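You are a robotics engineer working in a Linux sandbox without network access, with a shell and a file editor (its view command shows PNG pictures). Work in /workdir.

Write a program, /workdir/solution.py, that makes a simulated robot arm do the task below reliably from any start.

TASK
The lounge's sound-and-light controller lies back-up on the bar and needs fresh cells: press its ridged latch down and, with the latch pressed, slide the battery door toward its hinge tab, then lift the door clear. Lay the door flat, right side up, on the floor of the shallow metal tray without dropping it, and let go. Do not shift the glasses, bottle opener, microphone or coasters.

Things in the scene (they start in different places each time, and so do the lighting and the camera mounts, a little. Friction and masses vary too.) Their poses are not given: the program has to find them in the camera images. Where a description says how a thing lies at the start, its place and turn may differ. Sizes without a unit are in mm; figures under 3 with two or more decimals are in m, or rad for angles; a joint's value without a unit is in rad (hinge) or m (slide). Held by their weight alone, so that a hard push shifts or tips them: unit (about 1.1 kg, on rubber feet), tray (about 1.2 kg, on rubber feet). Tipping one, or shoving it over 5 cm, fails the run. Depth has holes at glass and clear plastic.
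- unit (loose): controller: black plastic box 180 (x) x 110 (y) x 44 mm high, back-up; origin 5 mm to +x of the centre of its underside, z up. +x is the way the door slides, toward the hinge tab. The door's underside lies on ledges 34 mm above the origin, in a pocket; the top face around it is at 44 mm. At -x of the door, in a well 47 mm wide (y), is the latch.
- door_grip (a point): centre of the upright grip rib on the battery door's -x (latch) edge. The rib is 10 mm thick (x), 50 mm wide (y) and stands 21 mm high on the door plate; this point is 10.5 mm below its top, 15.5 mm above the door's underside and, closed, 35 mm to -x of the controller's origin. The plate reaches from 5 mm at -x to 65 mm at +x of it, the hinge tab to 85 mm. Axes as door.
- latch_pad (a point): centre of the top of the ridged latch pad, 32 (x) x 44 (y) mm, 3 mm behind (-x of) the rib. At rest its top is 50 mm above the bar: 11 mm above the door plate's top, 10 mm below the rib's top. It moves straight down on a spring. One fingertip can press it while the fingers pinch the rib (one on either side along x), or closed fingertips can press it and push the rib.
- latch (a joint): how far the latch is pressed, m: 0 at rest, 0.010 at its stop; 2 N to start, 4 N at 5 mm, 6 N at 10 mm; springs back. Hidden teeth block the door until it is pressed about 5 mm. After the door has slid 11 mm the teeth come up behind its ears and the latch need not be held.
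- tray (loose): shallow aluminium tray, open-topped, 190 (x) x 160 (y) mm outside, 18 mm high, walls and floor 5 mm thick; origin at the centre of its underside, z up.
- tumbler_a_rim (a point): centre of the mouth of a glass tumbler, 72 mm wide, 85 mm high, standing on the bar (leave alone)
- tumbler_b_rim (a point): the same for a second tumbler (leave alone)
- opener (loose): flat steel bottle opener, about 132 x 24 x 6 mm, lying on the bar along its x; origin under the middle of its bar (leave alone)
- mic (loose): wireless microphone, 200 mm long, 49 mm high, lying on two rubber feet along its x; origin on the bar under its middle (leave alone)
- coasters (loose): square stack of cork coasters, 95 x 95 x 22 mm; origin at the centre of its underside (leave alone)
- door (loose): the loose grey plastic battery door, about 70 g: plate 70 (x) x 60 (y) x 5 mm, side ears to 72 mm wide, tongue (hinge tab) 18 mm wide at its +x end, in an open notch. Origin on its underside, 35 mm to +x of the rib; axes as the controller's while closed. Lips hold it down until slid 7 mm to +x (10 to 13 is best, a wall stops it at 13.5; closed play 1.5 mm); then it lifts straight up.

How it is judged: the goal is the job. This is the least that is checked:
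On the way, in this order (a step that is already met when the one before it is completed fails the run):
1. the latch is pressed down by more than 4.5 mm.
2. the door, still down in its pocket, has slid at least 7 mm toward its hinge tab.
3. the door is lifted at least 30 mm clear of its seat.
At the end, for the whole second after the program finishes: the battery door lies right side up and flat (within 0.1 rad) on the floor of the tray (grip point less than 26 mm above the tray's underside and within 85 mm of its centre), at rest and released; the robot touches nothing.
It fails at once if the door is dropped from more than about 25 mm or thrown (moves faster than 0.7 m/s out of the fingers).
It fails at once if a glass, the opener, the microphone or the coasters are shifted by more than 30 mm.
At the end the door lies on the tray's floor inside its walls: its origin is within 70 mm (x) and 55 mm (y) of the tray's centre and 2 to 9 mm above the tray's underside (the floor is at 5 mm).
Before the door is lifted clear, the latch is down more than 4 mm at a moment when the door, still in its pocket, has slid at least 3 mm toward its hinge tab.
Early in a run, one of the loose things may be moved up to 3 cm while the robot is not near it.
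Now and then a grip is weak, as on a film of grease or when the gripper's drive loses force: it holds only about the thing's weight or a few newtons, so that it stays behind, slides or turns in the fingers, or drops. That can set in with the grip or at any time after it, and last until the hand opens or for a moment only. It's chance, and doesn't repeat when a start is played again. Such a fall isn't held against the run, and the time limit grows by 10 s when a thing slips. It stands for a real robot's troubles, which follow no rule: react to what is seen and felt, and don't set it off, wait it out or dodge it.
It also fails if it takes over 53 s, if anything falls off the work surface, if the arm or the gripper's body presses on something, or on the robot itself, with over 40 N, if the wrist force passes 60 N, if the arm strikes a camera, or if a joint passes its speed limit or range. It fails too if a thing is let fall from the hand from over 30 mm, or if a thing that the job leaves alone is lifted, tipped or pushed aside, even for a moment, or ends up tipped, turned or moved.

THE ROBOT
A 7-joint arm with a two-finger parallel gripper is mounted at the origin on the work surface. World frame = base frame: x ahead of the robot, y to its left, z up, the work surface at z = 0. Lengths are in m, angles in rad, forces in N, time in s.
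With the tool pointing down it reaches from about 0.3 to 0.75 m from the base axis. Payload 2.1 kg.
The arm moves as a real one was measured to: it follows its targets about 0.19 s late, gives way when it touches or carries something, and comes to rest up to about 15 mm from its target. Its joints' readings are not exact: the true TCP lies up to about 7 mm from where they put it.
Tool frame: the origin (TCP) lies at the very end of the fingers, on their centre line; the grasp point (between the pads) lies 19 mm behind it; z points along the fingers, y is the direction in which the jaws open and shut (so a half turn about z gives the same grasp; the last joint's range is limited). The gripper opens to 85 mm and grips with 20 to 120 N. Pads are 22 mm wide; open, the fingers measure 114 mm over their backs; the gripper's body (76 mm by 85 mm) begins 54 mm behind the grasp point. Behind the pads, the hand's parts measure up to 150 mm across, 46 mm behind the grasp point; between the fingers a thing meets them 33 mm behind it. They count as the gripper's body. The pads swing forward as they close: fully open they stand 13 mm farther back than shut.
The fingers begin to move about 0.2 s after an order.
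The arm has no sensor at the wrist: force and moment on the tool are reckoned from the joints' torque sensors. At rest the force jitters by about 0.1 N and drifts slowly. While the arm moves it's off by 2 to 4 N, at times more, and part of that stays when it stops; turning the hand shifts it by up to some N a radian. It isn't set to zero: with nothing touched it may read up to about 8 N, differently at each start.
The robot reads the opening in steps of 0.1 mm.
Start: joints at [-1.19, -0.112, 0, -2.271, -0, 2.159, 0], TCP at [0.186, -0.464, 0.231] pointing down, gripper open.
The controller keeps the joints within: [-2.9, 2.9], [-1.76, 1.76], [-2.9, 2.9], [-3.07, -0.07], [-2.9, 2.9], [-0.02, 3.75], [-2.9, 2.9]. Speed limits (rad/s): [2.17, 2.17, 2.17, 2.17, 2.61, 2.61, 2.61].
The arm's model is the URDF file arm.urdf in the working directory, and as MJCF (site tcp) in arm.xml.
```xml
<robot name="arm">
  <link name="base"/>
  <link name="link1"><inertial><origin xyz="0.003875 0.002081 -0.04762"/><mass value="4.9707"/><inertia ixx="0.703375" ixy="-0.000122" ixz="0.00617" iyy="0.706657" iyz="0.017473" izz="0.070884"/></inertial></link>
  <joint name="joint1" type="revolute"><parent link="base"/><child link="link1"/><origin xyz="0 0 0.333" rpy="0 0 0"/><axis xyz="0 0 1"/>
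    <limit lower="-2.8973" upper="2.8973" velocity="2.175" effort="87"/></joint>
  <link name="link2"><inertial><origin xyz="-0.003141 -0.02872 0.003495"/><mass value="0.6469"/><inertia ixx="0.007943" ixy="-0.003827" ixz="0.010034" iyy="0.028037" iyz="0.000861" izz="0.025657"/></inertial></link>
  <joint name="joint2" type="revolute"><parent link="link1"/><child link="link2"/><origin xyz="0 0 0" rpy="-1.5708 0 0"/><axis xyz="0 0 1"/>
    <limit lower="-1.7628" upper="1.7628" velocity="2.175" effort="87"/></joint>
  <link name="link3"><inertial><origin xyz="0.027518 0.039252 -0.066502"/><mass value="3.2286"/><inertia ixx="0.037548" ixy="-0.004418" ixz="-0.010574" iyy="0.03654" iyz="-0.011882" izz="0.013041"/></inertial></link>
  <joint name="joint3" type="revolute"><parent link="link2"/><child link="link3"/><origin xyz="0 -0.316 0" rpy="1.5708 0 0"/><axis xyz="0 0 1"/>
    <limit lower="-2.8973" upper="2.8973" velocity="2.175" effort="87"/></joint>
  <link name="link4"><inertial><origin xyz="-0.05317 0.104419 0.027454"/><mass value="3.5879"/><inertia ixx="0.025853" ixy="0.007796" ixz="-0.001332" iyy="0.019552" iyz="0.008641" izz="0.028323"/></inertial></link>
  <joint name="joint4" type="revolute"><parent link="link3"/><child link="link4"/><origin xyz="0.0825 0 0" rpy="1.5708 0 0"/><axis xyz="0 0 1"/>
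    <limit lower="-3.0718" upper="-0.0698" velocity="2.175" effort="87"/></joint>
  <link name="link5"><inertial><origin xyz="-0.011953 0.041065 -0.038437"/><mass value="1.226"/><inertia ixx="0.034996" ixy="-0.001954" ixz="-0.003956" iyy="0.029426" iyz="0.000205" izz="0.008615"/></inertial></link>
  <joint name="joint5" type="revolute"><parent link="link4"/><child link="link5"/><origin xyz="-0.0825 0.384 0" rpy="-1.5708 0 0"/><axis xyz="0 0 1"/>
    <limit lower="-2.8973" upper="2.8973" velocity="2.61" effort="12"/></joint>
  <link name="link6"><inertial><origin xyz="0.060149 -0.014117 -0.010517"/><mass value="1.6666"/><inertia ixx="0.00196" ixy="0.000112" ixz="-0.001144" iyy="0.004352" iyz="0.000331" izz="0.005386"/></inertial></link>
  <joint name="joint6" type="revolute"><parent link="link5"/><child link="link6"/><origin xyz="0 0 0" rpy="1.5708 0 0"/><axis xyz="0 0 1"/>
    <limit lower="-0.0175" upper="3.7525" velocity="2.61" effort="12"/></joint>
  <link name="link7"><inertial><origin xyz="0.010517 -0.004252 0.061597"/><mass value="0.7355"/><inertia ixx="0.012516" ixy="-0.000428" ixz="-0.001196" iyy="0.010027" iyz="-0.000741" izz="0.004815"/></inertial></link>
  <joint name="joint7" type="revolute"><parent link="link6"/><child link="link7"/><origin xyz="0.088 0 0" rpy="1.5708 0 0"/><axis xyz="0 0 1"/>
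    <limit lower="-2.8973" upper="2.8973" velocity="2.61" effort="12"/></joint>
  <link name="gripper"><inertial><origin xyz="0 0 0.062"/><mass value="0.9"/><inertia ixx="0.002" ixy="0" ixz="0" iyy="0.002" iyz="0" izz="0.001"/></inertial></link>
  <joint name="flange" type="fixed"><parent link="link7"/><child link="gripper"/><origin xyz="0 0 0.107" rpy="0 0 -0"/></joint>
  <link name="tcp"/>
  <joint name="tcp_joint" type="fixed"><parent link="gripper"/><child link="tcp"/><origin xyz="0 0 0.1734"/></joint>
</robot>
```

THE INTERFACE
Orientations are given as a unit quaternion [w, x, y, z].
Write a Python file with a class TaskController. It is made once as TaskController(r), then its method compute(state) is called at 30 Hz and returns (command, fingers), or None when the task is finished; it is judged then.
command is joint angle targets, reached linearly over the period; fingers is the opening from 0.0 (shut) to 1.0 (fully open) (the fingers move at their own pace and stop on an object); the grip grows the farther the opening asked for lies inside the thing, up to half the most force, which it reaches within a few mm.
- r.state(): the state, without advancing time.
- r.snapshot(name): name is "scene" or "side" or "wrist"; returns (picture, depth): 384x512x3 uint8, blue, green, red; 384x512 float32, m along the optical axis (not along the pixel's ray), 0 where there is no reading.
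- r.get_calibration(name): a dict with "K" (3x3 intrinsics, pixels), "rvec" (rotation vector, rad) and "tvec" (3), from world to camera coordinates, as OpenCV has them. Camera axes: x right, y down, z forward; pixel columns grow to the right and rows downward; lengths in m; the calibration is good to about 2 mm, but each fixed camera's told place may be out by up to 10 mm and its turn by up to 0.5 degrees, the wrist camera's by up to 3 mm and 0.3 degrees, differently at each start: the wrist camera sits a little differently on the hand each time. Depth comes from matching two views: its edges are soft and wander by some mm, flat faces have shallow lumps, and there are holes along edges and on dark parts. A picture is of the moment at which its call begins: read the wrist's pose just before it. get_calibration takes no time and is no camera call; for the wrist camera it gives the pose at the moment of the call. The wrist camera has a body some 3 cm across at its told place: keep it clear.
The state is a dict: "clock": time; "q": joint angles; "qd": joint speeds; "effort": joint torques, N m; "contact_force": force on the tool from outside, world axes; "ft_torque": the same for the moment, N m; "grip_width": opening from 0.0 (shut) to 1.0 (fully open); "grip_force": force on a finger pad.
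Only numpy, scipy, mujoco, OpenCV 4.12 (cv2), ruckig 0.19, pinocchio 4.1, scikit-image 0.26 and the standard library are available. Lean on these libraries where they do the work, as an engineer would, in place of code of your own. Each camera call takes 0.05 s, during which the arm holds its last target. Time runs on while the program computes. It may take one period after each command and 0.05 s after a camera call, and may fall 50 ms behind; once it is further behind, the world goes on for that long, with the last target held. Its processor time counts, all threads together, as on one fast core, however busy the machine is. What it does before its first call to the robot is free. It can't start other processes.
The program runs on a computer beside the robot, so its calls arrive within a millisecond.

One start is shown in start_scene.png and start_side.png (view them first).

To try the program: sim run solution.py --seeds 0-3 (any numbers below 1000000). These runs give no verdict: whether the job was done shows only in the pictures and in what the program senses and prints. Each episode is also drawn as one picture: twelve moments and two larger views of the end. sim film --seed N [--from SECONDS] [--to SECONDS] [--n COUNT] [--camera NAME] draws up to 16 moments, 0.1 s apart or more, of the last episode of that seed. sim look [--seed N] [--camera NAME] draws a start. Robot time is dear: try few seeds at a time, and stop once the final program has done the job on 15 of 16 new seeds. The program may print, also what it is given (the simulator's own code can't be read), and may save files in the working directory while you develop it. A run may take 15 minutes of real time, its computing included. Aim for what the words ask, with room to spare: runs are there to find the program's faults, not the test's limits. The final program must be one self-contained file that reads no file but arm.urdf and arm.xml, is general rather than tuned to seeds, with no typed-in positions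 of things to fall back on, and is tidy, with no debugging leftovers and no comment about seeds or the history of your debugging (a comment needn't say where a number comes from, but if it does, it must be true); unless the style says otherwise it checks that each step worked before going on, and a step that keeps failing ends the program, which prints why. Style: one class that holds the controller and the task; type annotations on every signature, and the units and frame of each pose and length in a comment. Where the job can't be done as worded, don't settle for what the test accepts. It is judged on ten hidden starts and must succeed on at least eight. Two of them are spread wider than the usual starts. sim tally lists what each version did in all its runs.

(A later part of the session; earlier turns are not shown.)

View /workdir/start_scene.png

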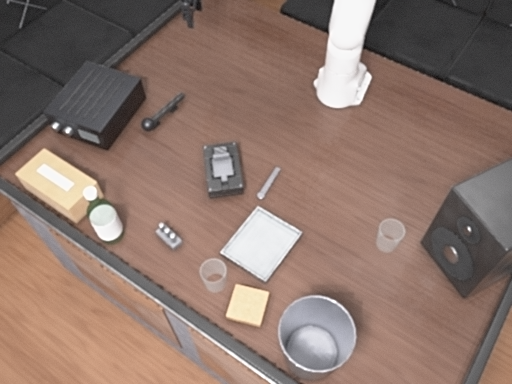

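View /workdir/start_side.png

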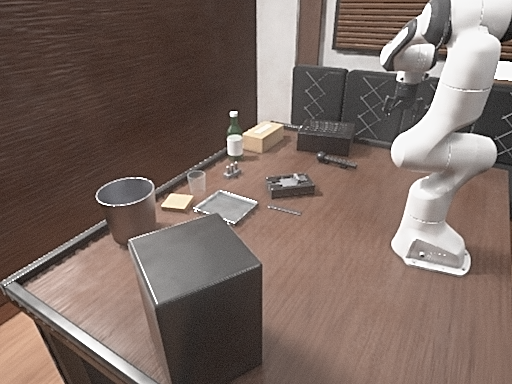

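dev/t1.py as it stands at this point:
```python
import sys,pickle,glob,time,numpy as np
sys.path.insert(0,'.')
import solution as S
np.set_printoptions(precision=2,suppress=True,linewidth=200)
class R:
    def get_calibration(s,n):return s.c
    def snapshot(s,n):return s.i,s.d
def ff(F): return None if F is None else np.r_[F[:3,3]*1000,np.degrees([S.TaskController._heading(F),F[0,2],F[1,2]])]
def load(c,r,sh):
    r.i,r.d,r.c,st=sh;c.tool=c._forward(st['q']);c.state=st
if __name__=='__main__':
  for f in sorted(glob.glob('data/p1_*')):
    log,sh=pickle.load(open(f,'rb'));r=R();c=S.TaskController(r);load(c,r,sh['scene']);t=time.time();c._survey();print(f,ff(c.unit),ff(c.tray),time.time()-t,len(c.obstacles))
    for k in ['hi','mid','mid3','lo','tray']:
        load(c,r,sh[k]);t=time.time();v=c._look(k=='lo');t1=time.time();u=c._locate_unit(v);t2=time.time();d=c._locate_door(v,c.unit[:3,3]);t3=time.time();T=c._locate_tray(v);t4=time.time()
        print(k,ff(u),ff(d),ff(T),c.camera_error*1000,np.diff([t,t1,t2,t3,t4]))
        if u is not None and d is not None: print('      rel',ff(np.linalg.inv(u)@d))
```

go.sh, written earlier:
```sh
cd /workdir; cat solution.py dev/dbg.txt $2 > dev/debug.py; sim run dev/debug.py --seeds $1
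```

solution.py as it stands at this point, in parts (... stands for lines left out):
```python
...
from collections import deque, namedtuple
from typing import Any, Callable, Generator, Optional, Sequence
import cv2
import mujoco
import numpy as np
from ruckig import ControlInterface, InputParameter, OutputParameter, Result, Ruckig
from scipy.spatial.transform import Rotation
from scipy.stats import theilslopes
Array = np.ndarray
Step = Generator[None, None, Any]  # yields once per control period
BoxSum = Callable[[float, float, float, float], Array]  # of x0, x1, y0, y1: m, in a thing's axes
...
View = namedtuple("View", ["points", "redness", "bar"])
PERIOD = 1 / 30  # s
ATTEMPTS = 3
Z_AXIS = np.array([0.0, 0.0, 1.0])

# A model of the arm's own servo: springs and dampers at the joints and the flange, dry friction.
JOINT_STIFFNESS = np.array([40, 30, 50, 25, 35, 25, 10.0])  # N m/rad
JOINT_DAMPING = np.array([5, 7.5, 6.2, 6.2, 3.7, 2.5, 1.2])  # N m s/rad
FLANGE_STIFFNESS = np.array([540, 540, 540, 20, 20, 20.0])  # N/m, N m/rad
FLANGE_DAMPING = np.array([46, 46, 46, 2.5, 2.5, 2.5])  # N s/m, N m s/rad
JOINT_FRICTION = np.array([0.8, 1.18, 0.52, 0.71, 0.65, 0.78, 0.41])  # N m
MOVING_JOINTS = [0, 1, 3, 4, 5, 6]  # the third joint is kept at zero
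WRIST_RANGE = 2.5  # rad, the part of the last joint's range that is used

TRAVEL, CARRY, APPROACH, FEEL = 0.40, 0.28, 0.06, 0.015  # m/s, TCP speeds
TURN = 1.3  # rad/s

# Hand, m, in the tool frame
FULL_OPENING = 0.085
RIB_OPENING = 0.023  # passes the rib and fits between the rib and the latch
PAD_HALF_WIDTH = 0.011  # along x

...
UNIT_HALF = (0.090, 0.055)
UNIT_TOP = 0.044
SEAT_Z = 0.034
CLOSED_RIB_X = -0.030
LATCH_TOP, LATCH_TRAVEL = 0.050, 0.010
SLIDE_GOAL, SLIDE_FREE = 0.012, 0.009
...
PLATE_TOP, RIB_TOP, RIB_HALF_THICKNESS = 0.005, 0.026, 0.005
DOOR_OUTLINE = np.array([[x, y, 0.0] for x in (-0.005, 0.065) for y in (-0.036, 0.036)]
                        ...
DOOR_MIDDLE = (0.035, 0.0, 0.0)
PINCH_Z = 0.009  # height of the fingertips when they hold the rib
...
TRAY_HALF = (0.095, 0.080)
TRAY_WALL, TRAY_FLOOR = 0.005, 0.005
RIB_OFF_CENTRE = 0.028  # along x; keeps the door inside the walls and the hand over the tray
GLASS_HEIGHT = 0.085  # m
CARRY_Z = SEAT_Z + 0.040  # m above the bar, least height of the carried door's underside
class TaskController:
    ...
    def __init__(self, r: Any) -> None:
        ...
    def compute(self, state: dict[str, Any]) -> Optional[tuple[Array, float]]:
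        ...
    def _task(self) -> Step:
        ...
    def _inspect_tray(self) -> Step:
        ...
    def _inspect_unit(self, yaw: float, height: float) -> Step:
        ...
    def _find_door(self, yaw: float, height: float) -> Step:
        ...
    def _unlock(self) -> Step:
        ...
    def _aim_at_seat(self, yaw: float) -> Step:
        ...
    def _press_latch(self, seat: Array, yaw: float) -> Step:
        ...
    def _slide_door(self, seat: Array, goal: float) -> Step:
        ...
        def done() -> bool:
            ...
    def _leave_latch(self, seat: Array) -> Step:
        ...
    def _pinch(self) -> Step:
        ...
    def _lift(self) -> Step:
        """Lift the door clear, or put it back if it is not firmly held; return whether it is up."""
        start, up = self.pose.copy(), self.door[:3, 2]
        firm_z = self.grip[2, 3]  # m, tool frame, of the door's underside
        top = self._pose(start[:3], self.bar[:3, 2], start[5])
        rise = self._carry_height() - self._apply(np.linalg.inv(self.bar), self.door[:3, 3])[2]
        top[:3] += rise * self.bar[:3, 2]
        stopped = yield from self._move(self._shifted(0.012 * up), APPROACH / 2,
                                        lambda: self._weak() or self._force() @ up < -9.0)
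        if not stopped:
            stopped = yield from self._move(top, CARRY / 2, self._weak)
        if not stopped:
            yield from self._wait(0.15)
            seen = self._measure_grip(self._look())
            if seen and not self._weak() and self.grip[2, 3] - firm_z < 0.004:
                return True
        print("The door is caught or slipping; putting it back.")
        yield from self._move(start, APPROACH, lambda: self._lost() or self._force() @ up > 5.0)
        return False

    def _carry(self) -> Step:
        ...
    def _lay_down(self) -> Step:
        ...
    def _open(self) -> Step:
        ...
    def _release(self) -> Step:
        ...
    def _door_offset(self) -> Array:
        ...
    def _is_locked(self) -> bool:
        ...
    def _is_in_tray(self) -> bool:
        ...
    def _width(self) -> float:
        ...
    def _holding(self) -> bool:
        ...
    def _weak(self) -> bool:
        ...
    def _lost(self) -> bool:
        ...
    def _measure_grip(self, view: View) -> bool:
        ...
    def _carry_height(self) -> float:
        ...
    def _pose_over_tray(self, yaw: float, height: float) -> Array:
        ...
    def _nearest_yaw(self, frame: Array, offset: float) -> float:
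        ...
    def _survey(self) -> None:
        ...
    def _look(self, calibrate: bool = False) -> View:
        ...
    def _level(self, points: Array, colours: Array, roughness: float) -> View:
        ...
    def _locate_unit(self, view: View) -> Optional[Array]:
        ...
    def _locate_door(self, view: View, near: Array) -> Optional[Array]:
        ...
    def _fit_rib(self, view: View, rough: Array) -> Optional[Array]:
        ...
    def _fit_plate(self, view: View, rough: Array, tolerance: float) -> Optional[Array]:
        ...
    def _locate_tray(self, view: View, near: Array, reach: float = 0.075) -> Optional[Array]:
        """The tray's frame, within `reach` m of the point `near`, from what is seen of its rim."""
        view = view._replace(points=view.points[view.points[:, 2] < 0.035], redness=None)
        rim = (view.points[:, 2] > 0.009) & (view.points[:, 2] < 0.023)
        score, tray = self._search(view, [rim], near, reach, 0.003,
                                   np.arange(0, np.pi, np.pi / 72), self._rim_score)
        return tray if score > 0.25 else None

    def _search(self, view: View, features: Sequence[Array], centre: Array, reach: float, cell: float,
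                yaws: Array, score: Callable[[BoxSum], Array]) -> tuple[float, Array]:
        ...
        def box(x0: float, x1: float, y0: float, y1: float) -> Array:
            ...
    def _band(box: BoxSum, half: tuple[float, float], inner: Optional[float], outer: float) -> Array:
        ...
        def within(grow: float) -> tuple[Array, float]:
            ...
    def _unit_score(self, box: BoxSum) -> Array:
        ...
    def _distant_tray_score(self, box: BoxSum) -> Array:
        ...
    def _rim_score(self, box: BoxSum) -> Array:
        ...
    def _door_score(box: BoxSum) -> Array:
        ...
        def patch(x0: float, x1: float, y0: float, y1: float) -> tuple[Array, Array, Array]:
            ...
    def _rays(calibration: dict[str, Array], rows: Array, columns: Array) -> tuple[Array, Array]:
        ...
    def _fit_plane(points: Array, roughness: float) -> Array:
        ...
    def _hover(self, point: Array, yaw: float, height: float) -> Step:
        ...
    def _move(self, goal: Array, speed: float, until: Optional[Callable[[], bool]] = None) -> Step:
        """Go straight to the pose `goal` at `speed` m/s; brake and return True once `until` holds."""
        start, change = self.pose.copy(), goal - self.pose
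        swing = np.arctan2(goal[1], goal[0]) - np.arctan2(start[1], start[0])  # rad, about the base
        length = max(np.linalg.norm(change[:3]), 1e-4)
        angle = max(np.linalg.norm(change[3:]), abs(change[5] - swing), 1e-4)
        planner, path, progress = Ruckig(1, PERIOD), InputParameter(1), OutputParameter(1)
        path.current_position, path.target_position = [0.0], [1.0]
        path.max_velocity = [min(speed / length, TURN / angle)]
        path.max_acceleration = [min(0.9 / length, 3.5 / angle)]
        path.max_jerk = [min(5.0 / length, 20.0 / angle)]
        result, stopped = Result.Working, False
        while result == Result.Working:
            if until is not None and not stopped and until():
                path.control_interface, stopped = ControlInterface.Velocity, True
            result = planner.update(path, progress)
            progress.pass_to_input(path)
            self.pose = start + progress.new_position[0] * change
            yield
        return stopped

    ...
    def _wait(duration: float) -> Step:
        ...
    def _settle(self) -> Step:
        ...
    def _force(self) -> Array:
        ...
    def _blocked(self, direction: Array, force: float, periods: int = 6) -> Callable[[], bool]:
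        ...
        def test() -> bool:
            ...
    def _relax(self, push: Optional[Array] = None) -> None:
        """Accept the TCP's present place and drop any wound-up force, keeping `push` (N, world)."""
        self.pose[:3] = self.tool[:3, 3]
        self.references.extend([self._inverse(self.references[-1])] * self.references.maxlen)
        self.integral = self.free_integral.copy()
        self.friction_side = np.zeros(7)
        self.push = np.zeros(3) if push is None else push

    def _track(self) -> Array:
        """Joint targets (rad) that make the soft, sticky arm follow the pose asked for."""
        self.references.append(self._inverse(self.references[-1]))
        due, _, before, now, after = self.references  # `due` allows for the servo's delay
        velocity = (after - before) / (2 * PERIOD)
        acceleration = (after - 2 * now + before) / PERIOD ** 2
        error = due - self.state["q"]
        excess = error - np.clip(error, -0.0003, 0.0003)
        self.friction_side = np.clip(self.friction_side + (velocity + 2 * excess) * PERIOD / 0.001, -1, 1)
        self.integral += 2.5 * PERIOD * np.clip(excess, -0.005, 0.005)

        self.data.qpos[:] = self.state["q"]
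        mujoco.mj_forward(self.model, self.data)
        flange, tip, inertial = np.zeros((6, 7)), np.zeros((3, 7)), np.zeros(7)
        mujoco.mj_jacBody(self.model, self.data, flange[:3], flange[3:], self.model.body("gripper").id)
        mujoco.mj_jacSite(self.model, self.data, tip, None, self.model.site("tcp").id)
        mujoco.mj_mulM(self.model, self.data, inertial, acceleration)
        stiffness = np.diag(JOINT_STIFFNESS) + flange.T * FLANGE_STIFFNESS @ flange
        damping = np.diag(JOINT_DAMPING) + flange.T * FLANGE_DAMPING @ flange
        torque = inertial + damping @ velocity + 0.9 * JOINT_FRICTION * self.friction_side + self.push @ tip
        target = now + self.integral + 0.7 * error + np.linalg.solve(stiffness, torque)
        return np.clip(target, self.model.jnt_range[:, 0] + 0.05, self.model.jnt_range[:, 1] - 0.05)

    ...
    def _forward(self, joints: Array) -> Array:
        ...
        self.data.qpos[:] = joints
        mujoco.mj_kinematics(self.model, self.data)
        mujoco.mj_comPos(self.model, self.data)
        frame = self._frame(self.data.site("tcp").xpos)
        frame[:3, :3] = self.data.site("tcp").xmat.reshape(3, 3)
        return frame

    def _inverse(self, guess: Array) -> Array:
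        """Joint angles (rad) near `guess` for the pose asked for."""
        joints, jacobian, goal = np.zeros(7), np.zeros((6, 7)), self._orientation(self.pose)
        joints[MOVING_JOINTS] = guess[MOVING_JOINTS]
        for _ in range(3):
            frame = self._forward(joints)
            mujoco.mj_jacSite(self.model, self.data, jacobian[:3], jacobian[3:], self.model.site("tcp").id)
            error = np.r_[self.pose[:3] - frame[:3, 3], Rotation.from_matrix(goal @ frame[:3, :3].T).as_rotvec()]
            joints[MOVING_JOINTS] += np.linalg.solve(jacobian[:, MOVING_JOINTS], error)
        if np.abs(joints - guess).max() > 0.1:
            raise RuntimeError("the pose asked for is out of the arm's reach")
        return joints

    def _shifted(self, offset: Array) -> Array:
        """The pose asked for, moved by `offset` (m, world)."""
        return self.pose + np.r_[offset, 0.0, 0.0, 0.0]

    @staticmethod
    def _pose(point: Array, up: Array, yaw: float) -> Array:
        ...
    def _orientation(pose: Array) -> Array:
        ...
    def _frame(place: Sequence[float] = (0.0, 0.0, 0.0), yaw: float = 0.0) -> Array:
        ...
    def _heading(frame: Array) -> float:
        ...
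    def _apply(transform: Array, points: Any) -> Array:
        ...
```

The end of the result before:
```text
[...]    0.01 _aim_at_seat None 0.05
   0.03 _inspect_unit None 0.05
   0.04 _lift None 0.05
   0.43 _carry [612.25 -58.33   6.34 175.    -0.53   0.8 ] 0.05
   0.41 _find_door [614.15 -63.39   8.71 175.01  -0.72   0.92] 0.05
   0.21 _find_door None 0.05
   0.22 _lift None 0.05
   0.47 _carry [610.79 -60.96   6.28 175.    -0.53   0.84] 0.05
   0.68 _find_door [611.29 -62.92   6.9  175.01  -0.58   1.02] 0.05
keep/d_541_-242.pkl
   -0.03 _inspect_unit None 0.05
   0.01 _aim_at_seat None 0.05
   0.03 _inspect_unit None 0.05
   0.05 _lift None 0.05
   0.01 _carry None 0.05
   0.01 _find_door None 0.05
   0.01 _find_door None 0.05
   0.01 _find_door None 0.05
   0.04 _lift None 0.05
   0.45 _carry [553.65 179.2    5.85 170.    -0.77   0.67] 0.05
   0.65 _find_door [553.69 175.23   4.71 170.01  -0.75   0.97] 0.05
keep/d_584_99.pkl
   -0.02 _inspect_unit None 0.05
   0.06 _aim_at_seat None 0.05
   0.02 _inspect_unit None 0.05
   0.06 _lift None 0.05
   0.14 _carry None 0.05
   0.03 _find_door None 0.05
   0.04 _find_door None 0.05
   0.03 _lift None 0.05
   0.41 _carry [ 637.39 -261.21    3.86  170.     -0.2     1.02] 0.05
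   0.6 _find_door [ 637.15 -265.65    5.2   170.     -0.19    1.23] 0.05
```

```bash
cd /workdir; sed -i 's/return tray if score > 0.25 else None/return tray if score > 0.2 else None/' solution.py
sed -i "s/^_D=.*/_D={'541_-242':.33,'584_99':.33,'474_234':.88,'415_-245':.17}/" dev/drop.txt
cat >> dev/drop.txt <<'E'
_sv=TaskController._survey
def _survey(s):
    _sv(s)
    if int(s.unit[0,3]*1000)==541: s.tray[:2,3]=[.45,-.3]
TaskController._survey=_survey
E
bash dev/go.sh 3,4,6,7 dev/drop.txt | grep -vE "_aim_at|_press_l|_leave|_slide_d|_inspect_u"
```

```text
seed 3: ran (48.2 s, 0.35 s of it while the program computed)
  peaks (forces smoothed over 0.04 s; joint_speed as a share of its limit): {'wrist_N': 13.07, 'joint_speed': 0.49}
  printed:
    id 541_-242 [ 541.3 -242.3    0.     5.     0.     0. ] [ 450. -300.    0.  170.    0.    0.]
    5.8 _inspect_tray   [-0.002, -0.002, -0.002, 0.554]
    22.2 _pinch True  grip [ -0.2   0.    9.8 -89.9   0.1  -0. ] w 8.4 f 61 
    23.4 _lift True  grip [ -0.2   0.    9.1 -89.9   0.2  -0.3] w 8.4 f 61 
    The door has slipped from the fingers.
    24.9 _carry False door in tray [ -22.1  303.3   69.  -166.6   -1.1   -0.2] tray [559.3 172.8   4.2 170.   -0.9   1.1] grip [ -0.2   0.    9.1 -89.9   0.2  -0.3] w 0.0 f 0 
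    26.0 _release   
    27.3 _find_door  door in tray [ -24.5  320.3   -7.6 -153.6   -0.6    0. ] tray [559.3 172.8   4.2 170.   -0.9   1.1] [-0.004, 0.721, 0.0]
    The door does not lie flat in the tray yet.
    28.5 _find_door  door in tray [ -24.1  318.6   -8.2 -152.7   -0.5   -0.4] tray [559.3 172.8   4.2 170.   -0.9   1.1] [-0.003, 0.526, 0.0]
    31.5 _pinch True  grip [ -0.6   0.    9.1 -90.    0.   -0.1] w 8.4 f 63 
    The door is caught or slipping; putting it back.
    32.2 _lift False  grip [ -0.6   0.    9.1 -90.    0.   -0.1] w 9.7 f 9 
    33.1 _release   
    34.4 _find_door  door in tray [ -22.7  321.4   -7.5 -152.4   -1.    -0.5] tray [559.3 172.8   4.2 170.   -0.9   1.1] [-0.003, 0.612, 0.0]
    The door does not lie flat in the tray yet.
    35.5 _find_door  door in tray [ -22.5  319.6   -8.1 -152.6   -0.6   -0.4] tray [559.3 172.8   4.2 170.   -0.9   1.1] [-0.003, 0.512, 0.0]
    39.1 _pinch True  grip [ -0.6   0.    9.2 -90.    0.   -0.1] w 8.4 f 63 
    40.6 _lift True  grip [ -0.6  -0.    8.8 -90.    0.5   0.1] w 8.4 f 63 
    42.4 _carry True door in tray [ 23.6   4.   74.8 179.9  -0.3  -0.5] tray [554.4 179.7   2.9 170.   -0.8   0.7] grip [ -0.6  -0.    8.9 -90.    0.4   0.1] w 8.4 f 63 [0.465]
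    44.6 _lay_down   F [-2.1 -0.1  5.9] [  27.1   -0.7    5.  -180.     0.1    0.1] 
    45.5 _release   
    46.8 _find_door  door in tray [  25.1   -1.5    5.5 -179.7   -0.2    0.1] tray [553.9 176.8   2.1 170.   -0.7   1. ] [-0.003, 0.0, 0.664]
    The door lies in the tray after 46.8 s.
seed 4: ran (36.33 s, 0.3 s of it while the program computed)
  peaks (forces smoothed over 0.04 s; joint_speed as a share of its limit): {'wrist_N': 12.03, 'joint_speed': 0.52}
  printed:
    id 584_99 [584.9  99.    0.  135.    0.    0. ] [ 612.7 -253.4    0.   170.     0.     0. ]
    2.3 _inspect_tray   [0.622]
    17.7 _pinch True  grip [-0.6  0.   8.6 90.  -0.  -0.1] w 8.4 f 62 
    19.0 _lift True  grip [-0.6 -0.   9.  90.   0.1  0.1] w 8.4 f 62 
    The door has slipped from the fingers.
    20.5 _carry False door in tray [  80.4 -238.1   80.4  157.9    0.6    0.6] tray [ 620.5 -260.8    5.   170.    -0.2    1.5] grip [-0.6 -0.   9.  90.   0.1  0.1] w 0.0 f 0 
    21.5 _release   
    22.8 _find_door  door in tray [  90.2 -282.5   51.1  154.7   -0.     1.1] tray [ 620.5 -260.8    5.   170.    -0.2    1.5] [-0.005, 0.56, 0.004]
    The door does not lie flat in the tray yet.
    24.0 _find_door  door in tray [  89.6 -286.1   50.9  154.7    0.3    0.8] tray [ 620.5 -260.8    5.   170.    -0.2    1.5] [-0.004, 0.47, 0.0]
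    27.6 _pinch True  grip [-0.1  0.   8.7 90.   0.   0. ] w 8.4 f 62 
    28.8 _lift True  grip [-0.1  0.   9.3 90.  -0.  -0.2] w 8.4 f 62 
    30.5 _carry True door in tray [  46.7    4.6   74.  -179.8    0.2    0.3] tray [ 638.8 -260.9    4.7  170.    -0.2    1.1] grip [-0.1 -0.   9.1 90.   0.   0.1] w 8.4 f 62 [0.49]
    32.7 _lay_down   F [-2.4  0.5  5.2] [  27.3   -0.1    4.6 -180.     0.1    0. ] 
    33.7 _release   
    34.9 _find_door  door in tray [ 26.5  -2.6   5.4 179.   -0.6   0.5] tray [ 637.7 -266.8    6.2  170.    -0.2    1.2] [-0.005, 0.001, 0.633]
    The door lies in the tray after 34.9 s.
seed 6: ran (36.27 s, 0.23 s of it while the program computed)
  peaks (forces smoothed over 0.04 s; joint_speed as a share of its limit): {'wrist_N': 13.66, 'joint_speed': 0.52}
  printed:
    id 474_234 [474.8 234.5   0.  165.    0.    0. ] [584.9 -62.6   0.  175.    0.    0. ]
    2.6 _inspect_tray   [0.646]
    18.2 _pinch True  grip [-0.2  0.   8.7 90.  -0.  -0.1] w 8.4 f 61 
    19.4 _lift True  grip [-0.1 -0.   8.7 90.  -0.3  0. ] w 8.4 f 61 
    The door has slipped from the fingers.
    21.2 _carry False door in tray [ 44.5 -39.   76.1 179.2   0.4   1. ] tray [590.5 -66.    6.3 175.   -0.6   1.3] grip [-0.1 -0.   8.7 90.  -0.3  0. ] w 0.0 f 0 
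    22.3 _release   
    23.4 _find_door  door in tray [  85.6 -108.6    9.1 -179.9    1.   -15.8] tray [614.7 -65.1   5.5 175.   -0.6   1. ] [-0.002, 0.151, 0.469]
    The door does not lie flat in the tray yet.
    24.7 _find_door  door in tray [  86.  -109.1   10.1 -179.8   -0.1  -15.8] tray [615.  -62.1   6.1 175.   -0.8   0.7] [-0.004, 0.119, 0.238]
    28.0 _pinch True  grip [ 0.1  0.   8.6 90.1  0.  -0. ] w 8.4 f 62 
    29.5 _lift True  grip [ 0.2 -0.   7.6 90.1 -0.7  0.2] w 8.4 f 62 
    30.6 _carry True door in tray [ 25.3   1.   75.1 179.9   0.4   0.3] tray [612.  -61.9   4.1 175.   -0.5   0.8] grip [ 0.2  0.   7.9 90.1 -0.6 -0.1] w 8.4 f 62 [0.489]
    32.7 _lay_down   F [-1.2  0.4  3.9] [ 27.5  -0.2   4.9 179.9   0.    0. ] 
    33.6 _release   
    34.8 _find_door  door in tray [  24.9   -1.9    5.3 -179.    -0.    -0. ] tray [611.7 -64.9   4.6 175.   -0.6   1. ] [-0.004, 0.005, 0.676]
    The door lies in the tray after 34.8 s.
seed 7: ran (48.72 s, 0.37 s of it while the program computed)
  peaks (forces smoothed over 0.04 s; joint_speed as a share of its limit): {'wrist_N': 15.4, 'joint_speed': 0.86}
  printed:
    id 415_-245 [ 415.8 -245.8    0.   150.     0.     0. ] [472.5 213.5   0.   10.    0.    0. ]
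    3.0 _inspect_tray   [0.646]
    19.4 _pinch True  grip [  0.5   0.    9.6 -89.9  -0.   -0. ] w 8.4 f 61 
    20.7 _lift True  grip [  0.5   0.    8.4 -89.9   0.1  -0.1] w 8.4 f 60 
    The door has slipped from the fingers.
    22.1 _carry False door in tray [-137.4 -344.2   70.2  -33.1    1.3    0.2] tray [485.8 195.    4.   12.5  -1.1   0.6] grip [  0.5   0.    8.4 -89.9   0.1  -0.1] w 0.0 f 0 
    23.1 _release   
    24.4 _find_door  door in tray [-164.1 -406.6   30.6  -29.3  -24.1  -23.7] tray [485.8 195.    4.   12.5  -1.1   0.6] [-0.007, 0.766, 0.0]
    The door does not lie flat in the tray yet.
    25.7 _find_door  door in tray [-164.7 -403.9   28.7  -30.7  -24.3  -23.9] tray [485.8 195.    4.   12.5  -1.1   0.6] [-0.005, 0.723, 0.0]
    29.2 _pinch True  grip [  0.2   0.   12.5 -93.7   0.2  -0.4] w 7.7 f 59 
    The door is caught or slipping; putting it back.
    32.1 _lift False  grip [  0.5  -0.1  19.6 -93.8  -4.4   1.9] w 7.5 f 60 
    33.1 _release   
    34.4 _find_door  door in tray [-159.1 -411.    26.8  -40.   -25.7  -17.8] tray [485.8 195.    4.   12.5  -1.1   0.6] [-0.007, 0.736, 0.0]
    The door does not lie flat in the tray yet.
    35.5 _find_door  door in tray [-158.4 -409.8   25.6  -40.8  -25.8  -17. ] tray [485.8 195.    4.   12.5  -1.1   0.6] [-0.004, 0.697, 0.0]
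    39.1 _pinch True  grip [  1.6   0.   10.4 -93.   -0.   -0.1] w 8.1 f 64 
    40.9 _lift True  grip [  1.6  -0.   13.9 -93.    0.7   0.1] w 8.1 f 61 
    43.1 _carry True door in tray [-22.5  -4.6  74.9   3.1   0.9   0.5] tray [478.6 199.5   3.1  12.5  -1.    0.7] grip [  1.6  -0.   13.8 -93.    0.5   0.1] w 8.1 f 61 [0.474]
    45.1 _lay_down   F [-0.9 -1.   4.1] [-27.7   0.2   5.2   3.   -0.   -0. ] 
    46.1 _release   
    47.3 _find_door  door in tray [-26.1   4.6   5.4  -0.2  -0.   -0.1] tray [479.9 193.6   2.2  12.5  -1.    0.9] [-0.004, 0.0, 0.637]
    The door lies in the tray after 47.3 s.
seed 3 drawn, picture: /workdir/pics/film_55_3.png
seed 4 drawn, picture: /workdir/pics/film_55_4.png
seed 6 drawn, picture: /workdir/pics/film_55_6.png
seed 7 drawn, picture: /workdir/pics/film_55_7.png
4 run
```

```bash
cd /workdir; python - <<'E'
import pickle,numpy as np
log,_=pickle.load(open('data/r_415_-245.pkl','rb'));l=max(log,key=lambda l:abs(l['qd']).max());print(l['clock'],l['tag'],l['qd'].round(2))
s=open('solution.py').read()
def rep(a,b):
    global s
    assert s.count(a)==1,a
    s=s.replace(a,b)
rep("""        top = self._pose(start[:3], self.bar[:3, 2], start[5])
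        rise = self._carry_height() - self._apply(np.linalg.inv(self.bar), self.door[:3, 3])[2]
        top[:3] += rise * self.bar[:3, 2]
""","""        lowest = self._apply(np.linalg.inv(self.bar) @ self.door, DOOR_OUTLINE)[:, 2].min()  # m
        top = self._shifted(0.012 * up + (self._carry_height() - lowest - 0.012) * self.bar[:3, 2])
""")
rep("angle = max(np.linalg.norm(change[3:]), abs(change[5] - swing), 1e-4)","""turn = max(abs(change[5]), abs(change[5] - swing), 1e-4)  # rad
        angle = turn + 2.5 * np.linalg.norm(change[3:5])  # rad; leaning the tool swings the whole arm""")
open('solution.py','w').write(s)
E
awk 'length>110' solution.py; sed -n 66,400p solution.py
```

```text
40.3667 _lift [ 0.3  -0.22 -0.01 -0.01 -2.24  0.02  2.17]
        beside = self._band(box, TRAY_HALF, -0.017, -TRAY_WALL)[1] + self._band(box, TRAY_HALF, 0.001, 0.012)[1]
            error = np.r_[self.pose[:3] - frame[:3, 3], Rotation.from_matrix(goal @ frame[:3, :3].T).as_rotvec()]
TRAY_HALF = (0.095, 0.080)
TRAY_WALL, TRAY_FLOOR = 0.005, 0.005
RIB_OFF_CENTRE = 0.028  # along x; keeps the door inside the walls and the hand over the tray

GLASS_HEIGHT = 0.085  # m
CARRY_Z = SEAT_Z + 0.040  # m above the bar, least height of the carried door's underside


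class TaskController:
    """The task's steps, the perception and the arm's tracking loop."""

    def __init__(self, r: Any) -> None:
        self.robot = r
        self.model = mujoco.MjModel.from_xml_path("arm.xml")
        self.data = mujoco.MjData(self.model)
        self.steps: Optional[Step] = None
        self.state: dict[str, Any] = {}

        self.tool = np.eye(4)  # frame of the TCP as measured
        self.pose = np.zeros(6)  # pose asked for
        self.opening = FULL_OPENING  # m, asked for
        self.push = np.zeros(3)  # N, world, force fed forward at the TCP
        self.references: deque[Array] = deque(maxlen=5)  # rad, the latest joint references
        self.integral = np.zeros(7)  # rad
        self.free_integral = np.zeros(7)  # rad, its value when last at rest out of contact
        self.friction_side = np.zeros(7)  # -1 to 1, the way each joint is being driven
        self.force_zero = np.zeros(3)  # N, world

        self.camera_error = np.zeros(3)  # m, tool frame, of the points the wrist camera gives
        self.obstacles = np.zeros((0, 3))  # m, points on tall things; z is height above the bar
        self.bar, self.unit, self.door, self.tray = (np.eye(4) for _ in range(4))  # latest frames
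        self.grip = np.eye(4)  # m, transform from the held door's axes to the tool's

    def compute(self, state: dict[str, Any]) -> Optional[tuple[Array, float]]:
        """Advance the task by one period; return the joint targets and the finger opening."""
        self.state = state
        self.tool = self._forward(state["q"])
        if self.steps is None:
            self.pose = np.r_[self.tool[:3, 3], 0.0, 0.0, self._heading(self.tool)]
            self.references.extend([self._inverse(state["q"])] * self.references.maxlen)
            self.steps = self._task()
        try:
            next(self.steps)
        except StopIteration:
            return None
        except RuntimeError as reason:
            print(f"Stopped at {state['clock']:.1f} s: {reason}.")
            return None
        return self._track(), self.opening / FULL_OPENING

    # ---------------------------------------------------------------- task

    def _task(self) -> Step:
        """Do what the door's present place calls for, until it is seen lying in the tray."""
        self._survey()
        yield from self._inspect_tray()
        yield from self._inspect_unit(self._nearest_yaw(self.unit, 0.0), 0.22)
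        for _ in range(ATTEMPTS + 1):
            if self._is_locked():
                yield from self._unlock()
            else:
                yield from self._find_door(self._nearest_yaw(self.door, np.pi / 2), 0.085)
            if (yield from self._pinch()):
                if (yield from self._lift()) and (yield from self._carry()):
                    yield from self._lay_down()
            yield from self._release()
            yield from self._find_door(self.pose[5], 0.15)
            if self._is_in_tray():
                print(f"The door lies in the tray after {self.state['clock']:.1f} s.")
                return
            print("The door does not lie flat in the tray yet.")
        raise RuntimeError("the door could not be brought to lie in the tray")

    def _inspect_tray(self) -> Step:
        """Confirm the tray with the wrist camera; if it is not there, sweep the arm's reach for it."""
        sweep = [0.55 * np.array([np.cos(a), np.sin(a), 0.0]) for a in (-0.6, -0.2, 0.2, 0.6)]  # m
        for spot in [self.tray[:3, 3], *sweep]:
            if not 0.3 < np.linalg.norm(spot) < 0.78:
                continue
            yield from self._hover(spot, np.arctan2(spot[1], spot[0]), 0.24)
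            tray = self._locate_tray(self._look(), spot, 0.18)
            if tray is not None:
                self.tray = tray
                return
        raise RuntimeError("the tray is not found")

    def _inspect_unit(self, yaw: float, height: float) -> Step:
        """Locate the controller and its door in one view, from `height` m above the bar."""
        for attempt in range(ATTEMPTS):
            yield from self._hover(self.unit[:3, 3], yaw, height + 0.04 * attempt)
            view = self._look()
            unit, door = self._locate_unit(view), self._locate_door(view, self.unit[:3, 3])
            if unit is not None and door is not None:
                backwards = unit[:3, 0] @ door[:3, 0] < 0
                self.unit, self.door = unit @ self._frame(yaw=np.pi * backwards), door
                return
        raise RuntimeError("the wrist camera does not show the controller with its door")

    def _find_door(self, yaw: float, height: float) -> Step:
        """Look for the door from `height` m above where it was last, then from higher up."""
        last = self._apply(self.door, DOOR_MIDDLE)
        self.opening = FULL_OPENING
        for attempt in range(ATTEMPTS):
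            yield from self._hover(last, yaw, min(last[2], SEAT_Z) + height + 0.08 * attempt)
            view = self._look()
            door = self._locate_door(view, last)
            if door is not None:
                unit, tray = self._locate_unit(view), self._locate_tray(view, self.tray[:3, 3])
                self.door = door
                self.unit = self.unit if unit is None else unit
                self.tray = self.tray if tray is None else tray
                return
        raise RuntimeError("the door is not seen lying right side up")

    def _unlock(self) -> Step:
        """Press the latch and slide the door until the door is seen to be free."""
        start = self.unit[:2, 3]  # m
        for attempt in range(ATTEMPTS):
            yaw = self._nearest_yaw(self.unit, 0.0)
            seat = yield from self._aim_at_seat(yaw)
            if (yield from self._press_latch(seat, yaw)):
                yield from self._slide_door(seat, SLIDE_GOAL + 0.0015 * attempt)
            yield from self._leave_latch(seat)
            self.opening = RIB_OPENING
            yield from self._inspect_unit(self._nearest_yaw(self.unit, np.pi / 2), 0.12)
            if not self._is_locked():
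                return
            print(f"The door has slid only {1000 * self._door_offset()[0]:.1f} mm.")
            if np.linalg.norm(self.unit[:2, 3] - start) > 0.028:
                raise RuntimeError("the controller slides over the bar instead of the door")
        raise RuntimeError("the door does not slide free")

    def _aim_at_seat(self, yaw: float) -> Step:
        """Shut the fingers above the rib; return the frame that the door has when closed."""
        slide = float(np.clip(self._door_offset()[0], 0.0, SLIDE_FREE))  # m
        self.opening = 0.0
        for attempt in range(ATTEMPTS):
            yield from self._hover(self.door[:3, 3], yaw, 0.10 + 0.02 * attempt)
            view = self._look(calibrate=self._width() < 0.002)
            door = self._locate_door(view, self.door[:3, 3])
            if door is not None:
                seat = view.bar @ self._frame(yaw=self._heading(self.unit))
                seat[:3, 3] = door[:3, 3] - slide * seat[:3, 0]
                return seat
        raise RuntimeError("the wrist camera does not show the rib from close by")

    def _press_latch(self, seat: Array, yaw: float) -> Step:
        """Press the latch to its stop and ease just off it; return whether it went down."""
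        up = seat[:3, 2]
        pad = self._apply(seat, [-RIB_HALF_THICKNESS - 0.006 - PAD_HALF_WIDTH, 0.0,
                                 LATCH_TOP - SEAT_Z])
        yield from self._move(self._pose(pad + 0.022 * up, up, yaw), TRAVEL)
        yield from self._move(self._pose(pad + 0.006 * up, up, yaw), APPROACH)
        yield from self._settle()
        yield from self._move(self._pose(pad - 0.026 * up, up, yaw), FEEL, self._blocked(-up, 7.0))
        excess = (pad - self.tool[:3, 3]) @ up - LATCH_TRAVEL  # m, beyond the expected stop
        if abs(excess) > 0.006:
            print(f"The fingertips stopped {-1000 * excess:+.1f} mm above the latch's stop.")
            return False
        self.camera_error[2] -= excess
        self._relax(push=-5.0 * up)
        yield from self._move(self._shifted(0.0025 * up), FEEL)
        yield from self._wait(0.2)
        return True

    def _slide_door(self, seat: Array, goal: float) -> Step:
        """Draw the fingertips along the pressed latch until they have pushed the door `goal` m."""
        along = seat[:3, 0]
        end = self._apply(seat, [goal - RIB_HALF_THICKNESS - PAD_HALF_WIDTH, 0.0, 0.0])
        stroke = (end - self.pose[:3]) @ along + 0.015  # m, with slack for the arm's give
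        at_wall = self._blocked(along, 2.0, 4)

        def done() -> bool:
            left = (end - self.tool[:3, 3]) @ along  # m
            return (at_wall() and left < 0.003) or left < 0 or -self._force() @ along > 14.0
        yield from self._move(self._shifted(stroke * along), 0.8 * FEEL, done)

    def _leave_latch(self, seat: Array) -> Step:
        """Back away from the rib, so as not to drag the door up, and rise."""
        along, up = seat[:3, 0], seat[:3, 2]
        self._relax(push=self.push)
        yield from self._move(self._shifted(-0.004 * along), FEEL)
        self.push = np.zeros(3)
        yield from self._move(self._shifted(0.035 * up - 0.002 * along), APPROACH)

    def _pinch(self) -> Step:
        """Bring the fingers down astride the rib and close them; return whether they hold it."""
        up = self.door[:3, 2]
        yaw = self._nearest_yaw(self.door, np.pi / 2)
        tips = self._apply(self.door, [0.0, 0.0, PINCH_Z])
        self.opening = RIB_OPENING
        yield from self._move(self._pose(tips + 0.030 * up, up, yaw), TRAVEL)
        yield from self._settle()
        yield from self._move(self._pose(tips, up, yaw), APPROACH / 2,
                              lambda: self._force() @ up > 9.0)
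        yield from self._wait(0.2)
        if (self.tool[:3, 3] - tips) @ up > 0.009:
            print("The fingers met something on their way down to the rib.")
            return False
        for _ in range(ATTEMPTS):
            self.opening = 0.0
            yield from self._wait(0.6)
            self._relax()
            if not self._holding():
                print("The fingers did not close on the rib.")
                return False
            if not self._weak():
                self.grip = np.linalg.inv(self.tool) @ self.door
                self.grip[1, 3] = 0.0  # closing centres the rib between the pads
                return True
            print("The grip is weak; gripping again.")
            yield from self._open()
        return False

    def _lift(self) -> Step:
        """Lift the door clear, or put it back if it is not firmly held; return whether it is up."""
        start, up = self.pose.copy(), self.door[:3, 2]
        firm_z = self.grip[2, 3]  # m, tool frame, of the door's underside
        lowest = self._apply(np.linalg.inv(self.bar) @ self.door, DOOR_OUTLINE)[:, 2].min()  # m
        top = self._shifted(0.012 * up + (self._carry_height() - lowest - 0.012) * self.bar[:3, 2])
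        stopped = yield from self._move(self._shifted(0.012 * up), APPROACH / 2,
                                        lambda: self._weak() or self._force() @ up < -9.0)
        if not stopped:
            stopped = yield from self._move(top, CARRY / 2, self._weak)
        if not stopped:
            yield from self._wait(0.15)
            seen = self._measure_grip(self._look())
            if seen and not self._weak() and self.grip[2, 3] - firm_z < 0.004:
                return True
        print("The door is caught or slipping; putting it back.")
        yield from self._move(start, APPROACH, lambda: self._lost() or self._force() @ up > 5.0)
        return False

    def _carry(self) -> Step:
        """Bring the door over the tray and locate the tray anew; return whether it is still held."""
        yaw = self._nearest_yaw(self.tray, np.pi / 2)
        for attempt in range(ATTEMPTS):
            pose = self._pose_over_tray(yaw, self._carry_height() + 0.05 * attempt)
            yield from self._move(pose, CARRY, self._lost)
            yield from self._wait(0.15)
            view = self._look()
            if self._lost():
                print("The door has slipped from the fingers.")
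                return False
            self._measure_grip(view)
            tray = self._locate_tray(view, self.tray[:3, 3])
            if tray is not None:
                self.tray = tray
                return True
        raise RuntimeError("the wrist camera does not show the tray")

    def _lay_down(self) -> Step:
        """Lower the door until it is felt to rest on the tray's floor."""
        up = self.tray[:3, 2]
        yaw = self._nearest_yaw(self.tray, np.pi / 2)
        yield from self._move(self._pose_over_tray(yaw, 0.030), CARRY / 2, self._lost)
        self.force_zero = self.state["contact_force"].copy()
        landed = self._blocked(-up, 3.0, 4)
        for height, speed in ((TRAY_FLOOR + 0.006, APPROACH), (TRAY_FLOOR - 0.010, FEEL)):
            if (yield from self._move(self._pose_over_tray(yaw, height), speed,
                                      lambda: self._lost() or landed())):
                return

    def _open(self) -> Step:
        """Open the fingers just clear of the rib."""
        self.opening = RIB_OPENING
        for _ in range(round(1.5 / PERIOD)):
            yield
            if self._width() > RIB_OPENING - 0.003:
                return
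        raise RuntimeError("the fingers do not open")

    def _release(self) -> Step:
        """Let go and draw the fingers back past the rib's top."""
        self._relax()
        yield from self._open()
        yield from self._move(self._shifted(-0.030 * self.tool[:3, 2]), 1.5 * APPROACH)

    # ---------------------------------------------------------------- checks and targets

    def _door_offset(self) -> Array:
        """The door's displacement from its closed place: m, unit frame."""
        return (np.linalg.inv(self.unit) @ self.door)[:3, 3] - [CLOSED_RIB_X, 0.0, SEAT_Z]

    def _is_locked(self) -> bool:
        """Whether the door is down in its pocket and has not slid far enough to lift."""
        slide, aside, above = self._door_offset()
        seated = abs(aside) < 0.006 and abs(above) < 0.004 and self.door[:3, 0] @ self.unit[:3, 0] > 0.98
        return bool(seated and -0.006 < slide < SLIDE_FREE)

    def _is_in_tray(self) -> bool:
        """Whether the door lies flat on the tray's floor, clear of the walls."""
        door = np.linalg.inv(self.tray) @ self.door  # m, door axes to tray axes
        reach = np.abs(self._apply(door, DOOR_OUTLINE)[:, :2]).max(axis=0)  # m
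        inside = (reach < np.array(TRAY_HALF) - TRAY_WALL).all() and np.linalg.norm(door[:2, 3]) < 0.075
        on_floor = abs(self._apply(door, DOOR_MIDDLE)[2] - TRAY_FLOOR) < 0.004
        return bool(inside and on_floor and door[2, 2] > np.cos(0.06))

    def _width(self) -> float:
        """The fingers' opening, m."""
        return self.state["grip_width"] * FULL_OPENING

    def _holding(self) -> bool:
        """Whether the closing fingers have stopped on something as thick as the rib."""
        return 0.005 < self._width() < 0.017

    def _weak(self) -> bool:
        """Whether the pads press far less than a firm grip does."""
        return self.state["grip_force"] < 15.0

    def _lost(self) -> bool:
        """Whether the door has left the fingers; keeps the door's frame up to date until it has."""
        if self._holding():
            self.door = self.tool @ self.grip
        return not self._holding()

    def _measure_grip(self, view: View) -> bool:
        """Measure how the door sits in the fingers; return whether it is seen there."""
        door = None if self._lost() else self._fit_plate(view, self.door, 0.020)
        if door is not None:
            self.door, self.grip = door, np.linalg.inv(self.tool) @ door
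        return door is not None

    def _carry_height(self) -> float:
        """Height (m above the bar) at which the door's underside clears the way to the tray."""
        start = self._apply(self.door, DOOR_MIDDLE)[:2]
        way = self.tray[:2, 3] - start
        offsets = self.obstacles[:, :2] - start
        share = np.clip(offsets @ way / (way @ way + 1e-9), 0, 1)
        near = np.linalg.norm(offsets - share[:, None] * way, axis=1) < 0.09
        return max(CARRY_Z, self.obstacles[near, 2].max(initial=0.0) + 0.025)

    def _pose_over_tray(self, yaw: float, height: float) -> Array:
        """The pose that holds the door level, its underside `height` m above the tray's."""
        hanging = self._orientation(np.r_[np.zeros(5), yaw]) @ self.grip[:3, :3]  # door's axes
```

```bash
cd /workdir; python - <<'E'
s=open('solution.py').read()
def rep(a,b):
    global s
    assert s.count(a)==1,a
    s=s.replace(a,b)
def between(a,b,new):
    global s
    i=s.index(a);j=s.index(b,i);s=s[:i]+new+s[j:]
rep("MOVING_JOINTS = [0, 1, 3, 4, 5, 6]  # the third joint is kept at zero\n","POSTURE_WEIGHTS = np.array([0, 0, 1.0, 0, 0.2, 0, 0])  # the spare freedom keeps these joints near zero\n")
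rep("TURN = 1.3  # rad/s","JOINT_SPEED = 1.3  # rad/s")
between("    def _inverse","    def _shifted",'''    def _inverse(self, pose: Array, guess: Array) -> Array:
        """Joint angles (rad) near `guess` for `pose`."""
        joints, jacobian, goal = guess.copy(), np.zeros((6, 7)), self._orientation(pose)
        ease = 1 / (POSTURE_WEIGHTS + 0.01)
        for _ in range(3):
            frame = self._forward(joints)
            mujoco.mj_jacSite(self.model, self.data, jacobian[:3], jacobian[3:], self.tcp_site)
            error = np.r_[pose[:3] - frame[:3, 3], cv2.Rodrigues(goal @ frame[:3, :3].T)[0].ravel()]
            pull = -ease * POSTURE_WEIGHTS * joints
            weighted = jacobian * ease
            joints += pull + np.linalg.solve(weighted @ jacobian.T, error - jacobian @ pull) @ weighted
        low, high = self.model.jnt_range.T
        if np.abs(error).max() > 0.002 or (joints < low + 0.06).any() or (joints > high - 0.06).any():
            raise RuntimeError("a pose that the task needs is out of the arm's reach")
        return joints

''')
rep('self._inverse(state["q"])','self._inverse(self.pose, state["q"])')
rep("""        self.references.extend([self._inverse(self.references[-1])] * self.references.maxlen)""","""        self.references.extend([self._inverse(self.pose, self.references[-1])] * self.references.maxlen)""")
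rep("self.references.append(self._inverse(self.references[-1]))","self.references.append(self._inverse(self.pose, self.references[-1]))")
rep("""            self.references.extend([self._inverse(self.pose, state["q"])] * self.references.maxlen)
            self.steps = self._task()
        try:
            next(self.steps)
""","""            self.references.extend([state["q"].copy()] * self.references.maxlen)
            self.steps = self._task()
        try:
            next(self.steps)
            return self._track(), self.opening / FULL_OPENING
""")
rep("""            return None
        return self._track(), self.opening / FULL_OPENING
""","""            return None
""")
rep("""        self.steps: Optional""","""        self.tcp_site, self.flange_body = self.model.site("tcp").id, self.model.body("gripper").id
        self.steps: Optional""")
rep('self.model.body("gripper").id)\n','self.flange_body)\n')
rep('tip, None, self.model.site("tcp").id)','tip, None, self.tcp_site)')
between("        swing = np.arctan2(goal","        planner, path",'''        joints = [self.references[-1]]
        for share in np.linspace(0, 1, 13)[1:]:
            joints.append(self._inverse(start + share * change, joints[-1]))
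        length = max(np.linalg.norm(change[:3]), 1e-4)  # m
        angle = max(12 * np.abs(np.diff(joints, axis=0)).max(), 1e-4)  # rad, at the steepest stretch
''')
rep("TURN / angle","JOINT_SPEED / angle")
rep("""            if self._is_locked():
                yield from self._unlock()
            else:
                yield from self._find_door(self._nearest_yaw(self.door, np.pi / 2), 0.085)
            if (yield from self._pinch()):
                if (yield from self._lift()) and (yield from self._carry()):
                    yield from self._lay_down()
""","""            if not self._is_locked():
                yield from self._find_door(self._nearest_yaw(self.door, np.pi / 2), 0.085)
            if self._is_locked():
                yield from self._unlock()
            if (yield from self._pinch()) and (yield from self._lift()) and (yield from self._carry()):
                yield from self._lay_down()
""")
rep("self._force() @ up < -9.0","self._force() @ up < -6.0")
rep("""        self.force_zero = self.state["contact_force"].copy()
        landed""","""        yield from self._settle()
        landed""")
rep("""        beside = self._band(box, TRAY_HALF, -0.017, -TRAY_WALL)[1] + self._band(box, TRAY_HALF, 0.001, 0.012)[1]
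""","""        beside = sum(self._band(box, TRAY_HALF, *band)[1] for band in ((-0.017, -TRAY_WALL), (0.001, 0.012)))
""")
rep('''"""Press the latch to its stop and ease just off it; return whether it went down."""''','''"""Press the latch to its stop and ease off to lessen the drag; return whether it went down."""''')
rep("        self.camera_error[2] -= excess\n","        self.camera_error[2] -= excess  # the stop's known height calibrates the camera along the tool\n")
open('solution.py','w').write(s)
E
cat > dev/t7.py <<'E'
from t1 import *
rng=np.random.default_rng(0);bad=0;worst=0;tm=0
for k in range(150):
    c=S.TaskController(None);q=np.array([-1.19,-.112,0,-2.271,0,2.159,0]);c.tool=c._forward(q);c.pose=np.r_[c.tool[:3,3],0,0,c._heading(c.tool)];c.references.extend([q]*5)
    try:
        for z in (.24,.22,.04,.08,.08,.014,.15):
            if z in(.24,.22) or (z==.08 and rng.random()<.5):
                r=rng.uniform(.33,.75);a=rng.uniform(-.8,.8);F=c._frame([r*np.cos(a),r*np.sin(a),0],rng.uniform(-3,3))
            t=rng.normal(size=2)*(.02 if k<100 or z>.1 else .25)
            g=c._move(c._pose(np.r_[F[:2,3],z],np.r_[t,1],c._nearest_yaw(F,rng.integers(2)*np.pi/2)),.4)
            while True:
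                t0=time.process_time()
                try:next(g)
                except StopIteration:break
                n=c._inverse(c.pose,c.references[-1]);worst=max(worst,abs(n-c.references[-1]).max()*30);c.references.append(n);tm=max(tm,time.process_time()-t0)
    except RuntimeError as e: print(k,z,r,a,t,e,c.references[-1])
print(worst,tm)
E
OMP_NUM_THREADS=1 python dev/t7.py
```

```text
13 0.08 0.347059375986553 -0.48955607215873087 [-0.01  0.02] a pose that the task needs is out of the arm's reach [ 0.77 -0.07  0.   -2.69 -0.05  2.63  1.59]
100 0.08 0.7468712264108301 -0.1758265205073789 [ 0.65 -0.43] a pose that the task needs is out of the arm's reach [-0.09  0.22  0.01 -2.27  0.26  2.28  1.64]
104 0.08 0.37317154724297485 0.1738564152221057 [-0.23  0.02] a pose that the task needs is out of the arm's reach [-0.67 -0.07 -0.01 -2.69  0.49  2.5  -0.75]
108 0.04 0.479445090952597 -0.4148850284456087 [-0.54  0.14] a pose that the task needs is out of the arm's reach [-0.42 -0.2  -0.   -2.42  0.    2.28  1.17]
111 0.04 0.7294542667970495 -0.60664276725511 [ 0.05 -0.5 ] a pose that the task needs is out of the arm's reach [-0.61  0.59  0.   -1.32  0.01  1.94 -0.08]
121 0.04 0.4347929317414334 0.4339504582831484 [-0.31 -0.24] a pose that the task needs is out of the arm's reach [ 0.42 -0.29 -0.   -2.49  0.03  2.2   1.72]
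131 0.04 0.33010435684832096 -0.12223696457074151 [0.21 0.6 ] a pose that the task needs is out of the arm's reach [-0.13 -0.68 -0.   -2.8   0.02  2.15  1.96]
133 0.014 0.35478383980493433 0.2616341603346892 [-0.49 -0.07] a pose that the task needs is out of the arm's reach [ 0.3  -0.21  0.03 -2.85 -0.35  2.62  0.43]
138 0.014 0.7428201777174506 -0.5757280121067144 [ 0.35 -0.12] a pose that the task needs is out of the arm's reach [-0.43  1.15 -0.05 -0.71 -0.29  1.62 -0.81]
139 0.04 0.5223975615790196 -0.4332581973023258 [0.03 0.46] a pose that the task needs is out of the arm's reach [-0.44 -0.02 -0.   -2.19  0.02  2.16  2.14]
144 0.15 0.4745687591429428 -0.2799817211714958 [ 0.03 -0.02] a pose that the task needs is out of the arm's reach [ 0.03  0.25 -0.25 -2.7   0.08  3.21  0.74]
146 0.08 0.4347232519397878 -0.5148104008648147 [-0.55  0.47] a pose that the task needs is out of the arm's reach [ 0.6  -0.3   0.04 -3.01 -0.21  2.86  1.67]
3.0211312287487897 0.002427782000000045
```

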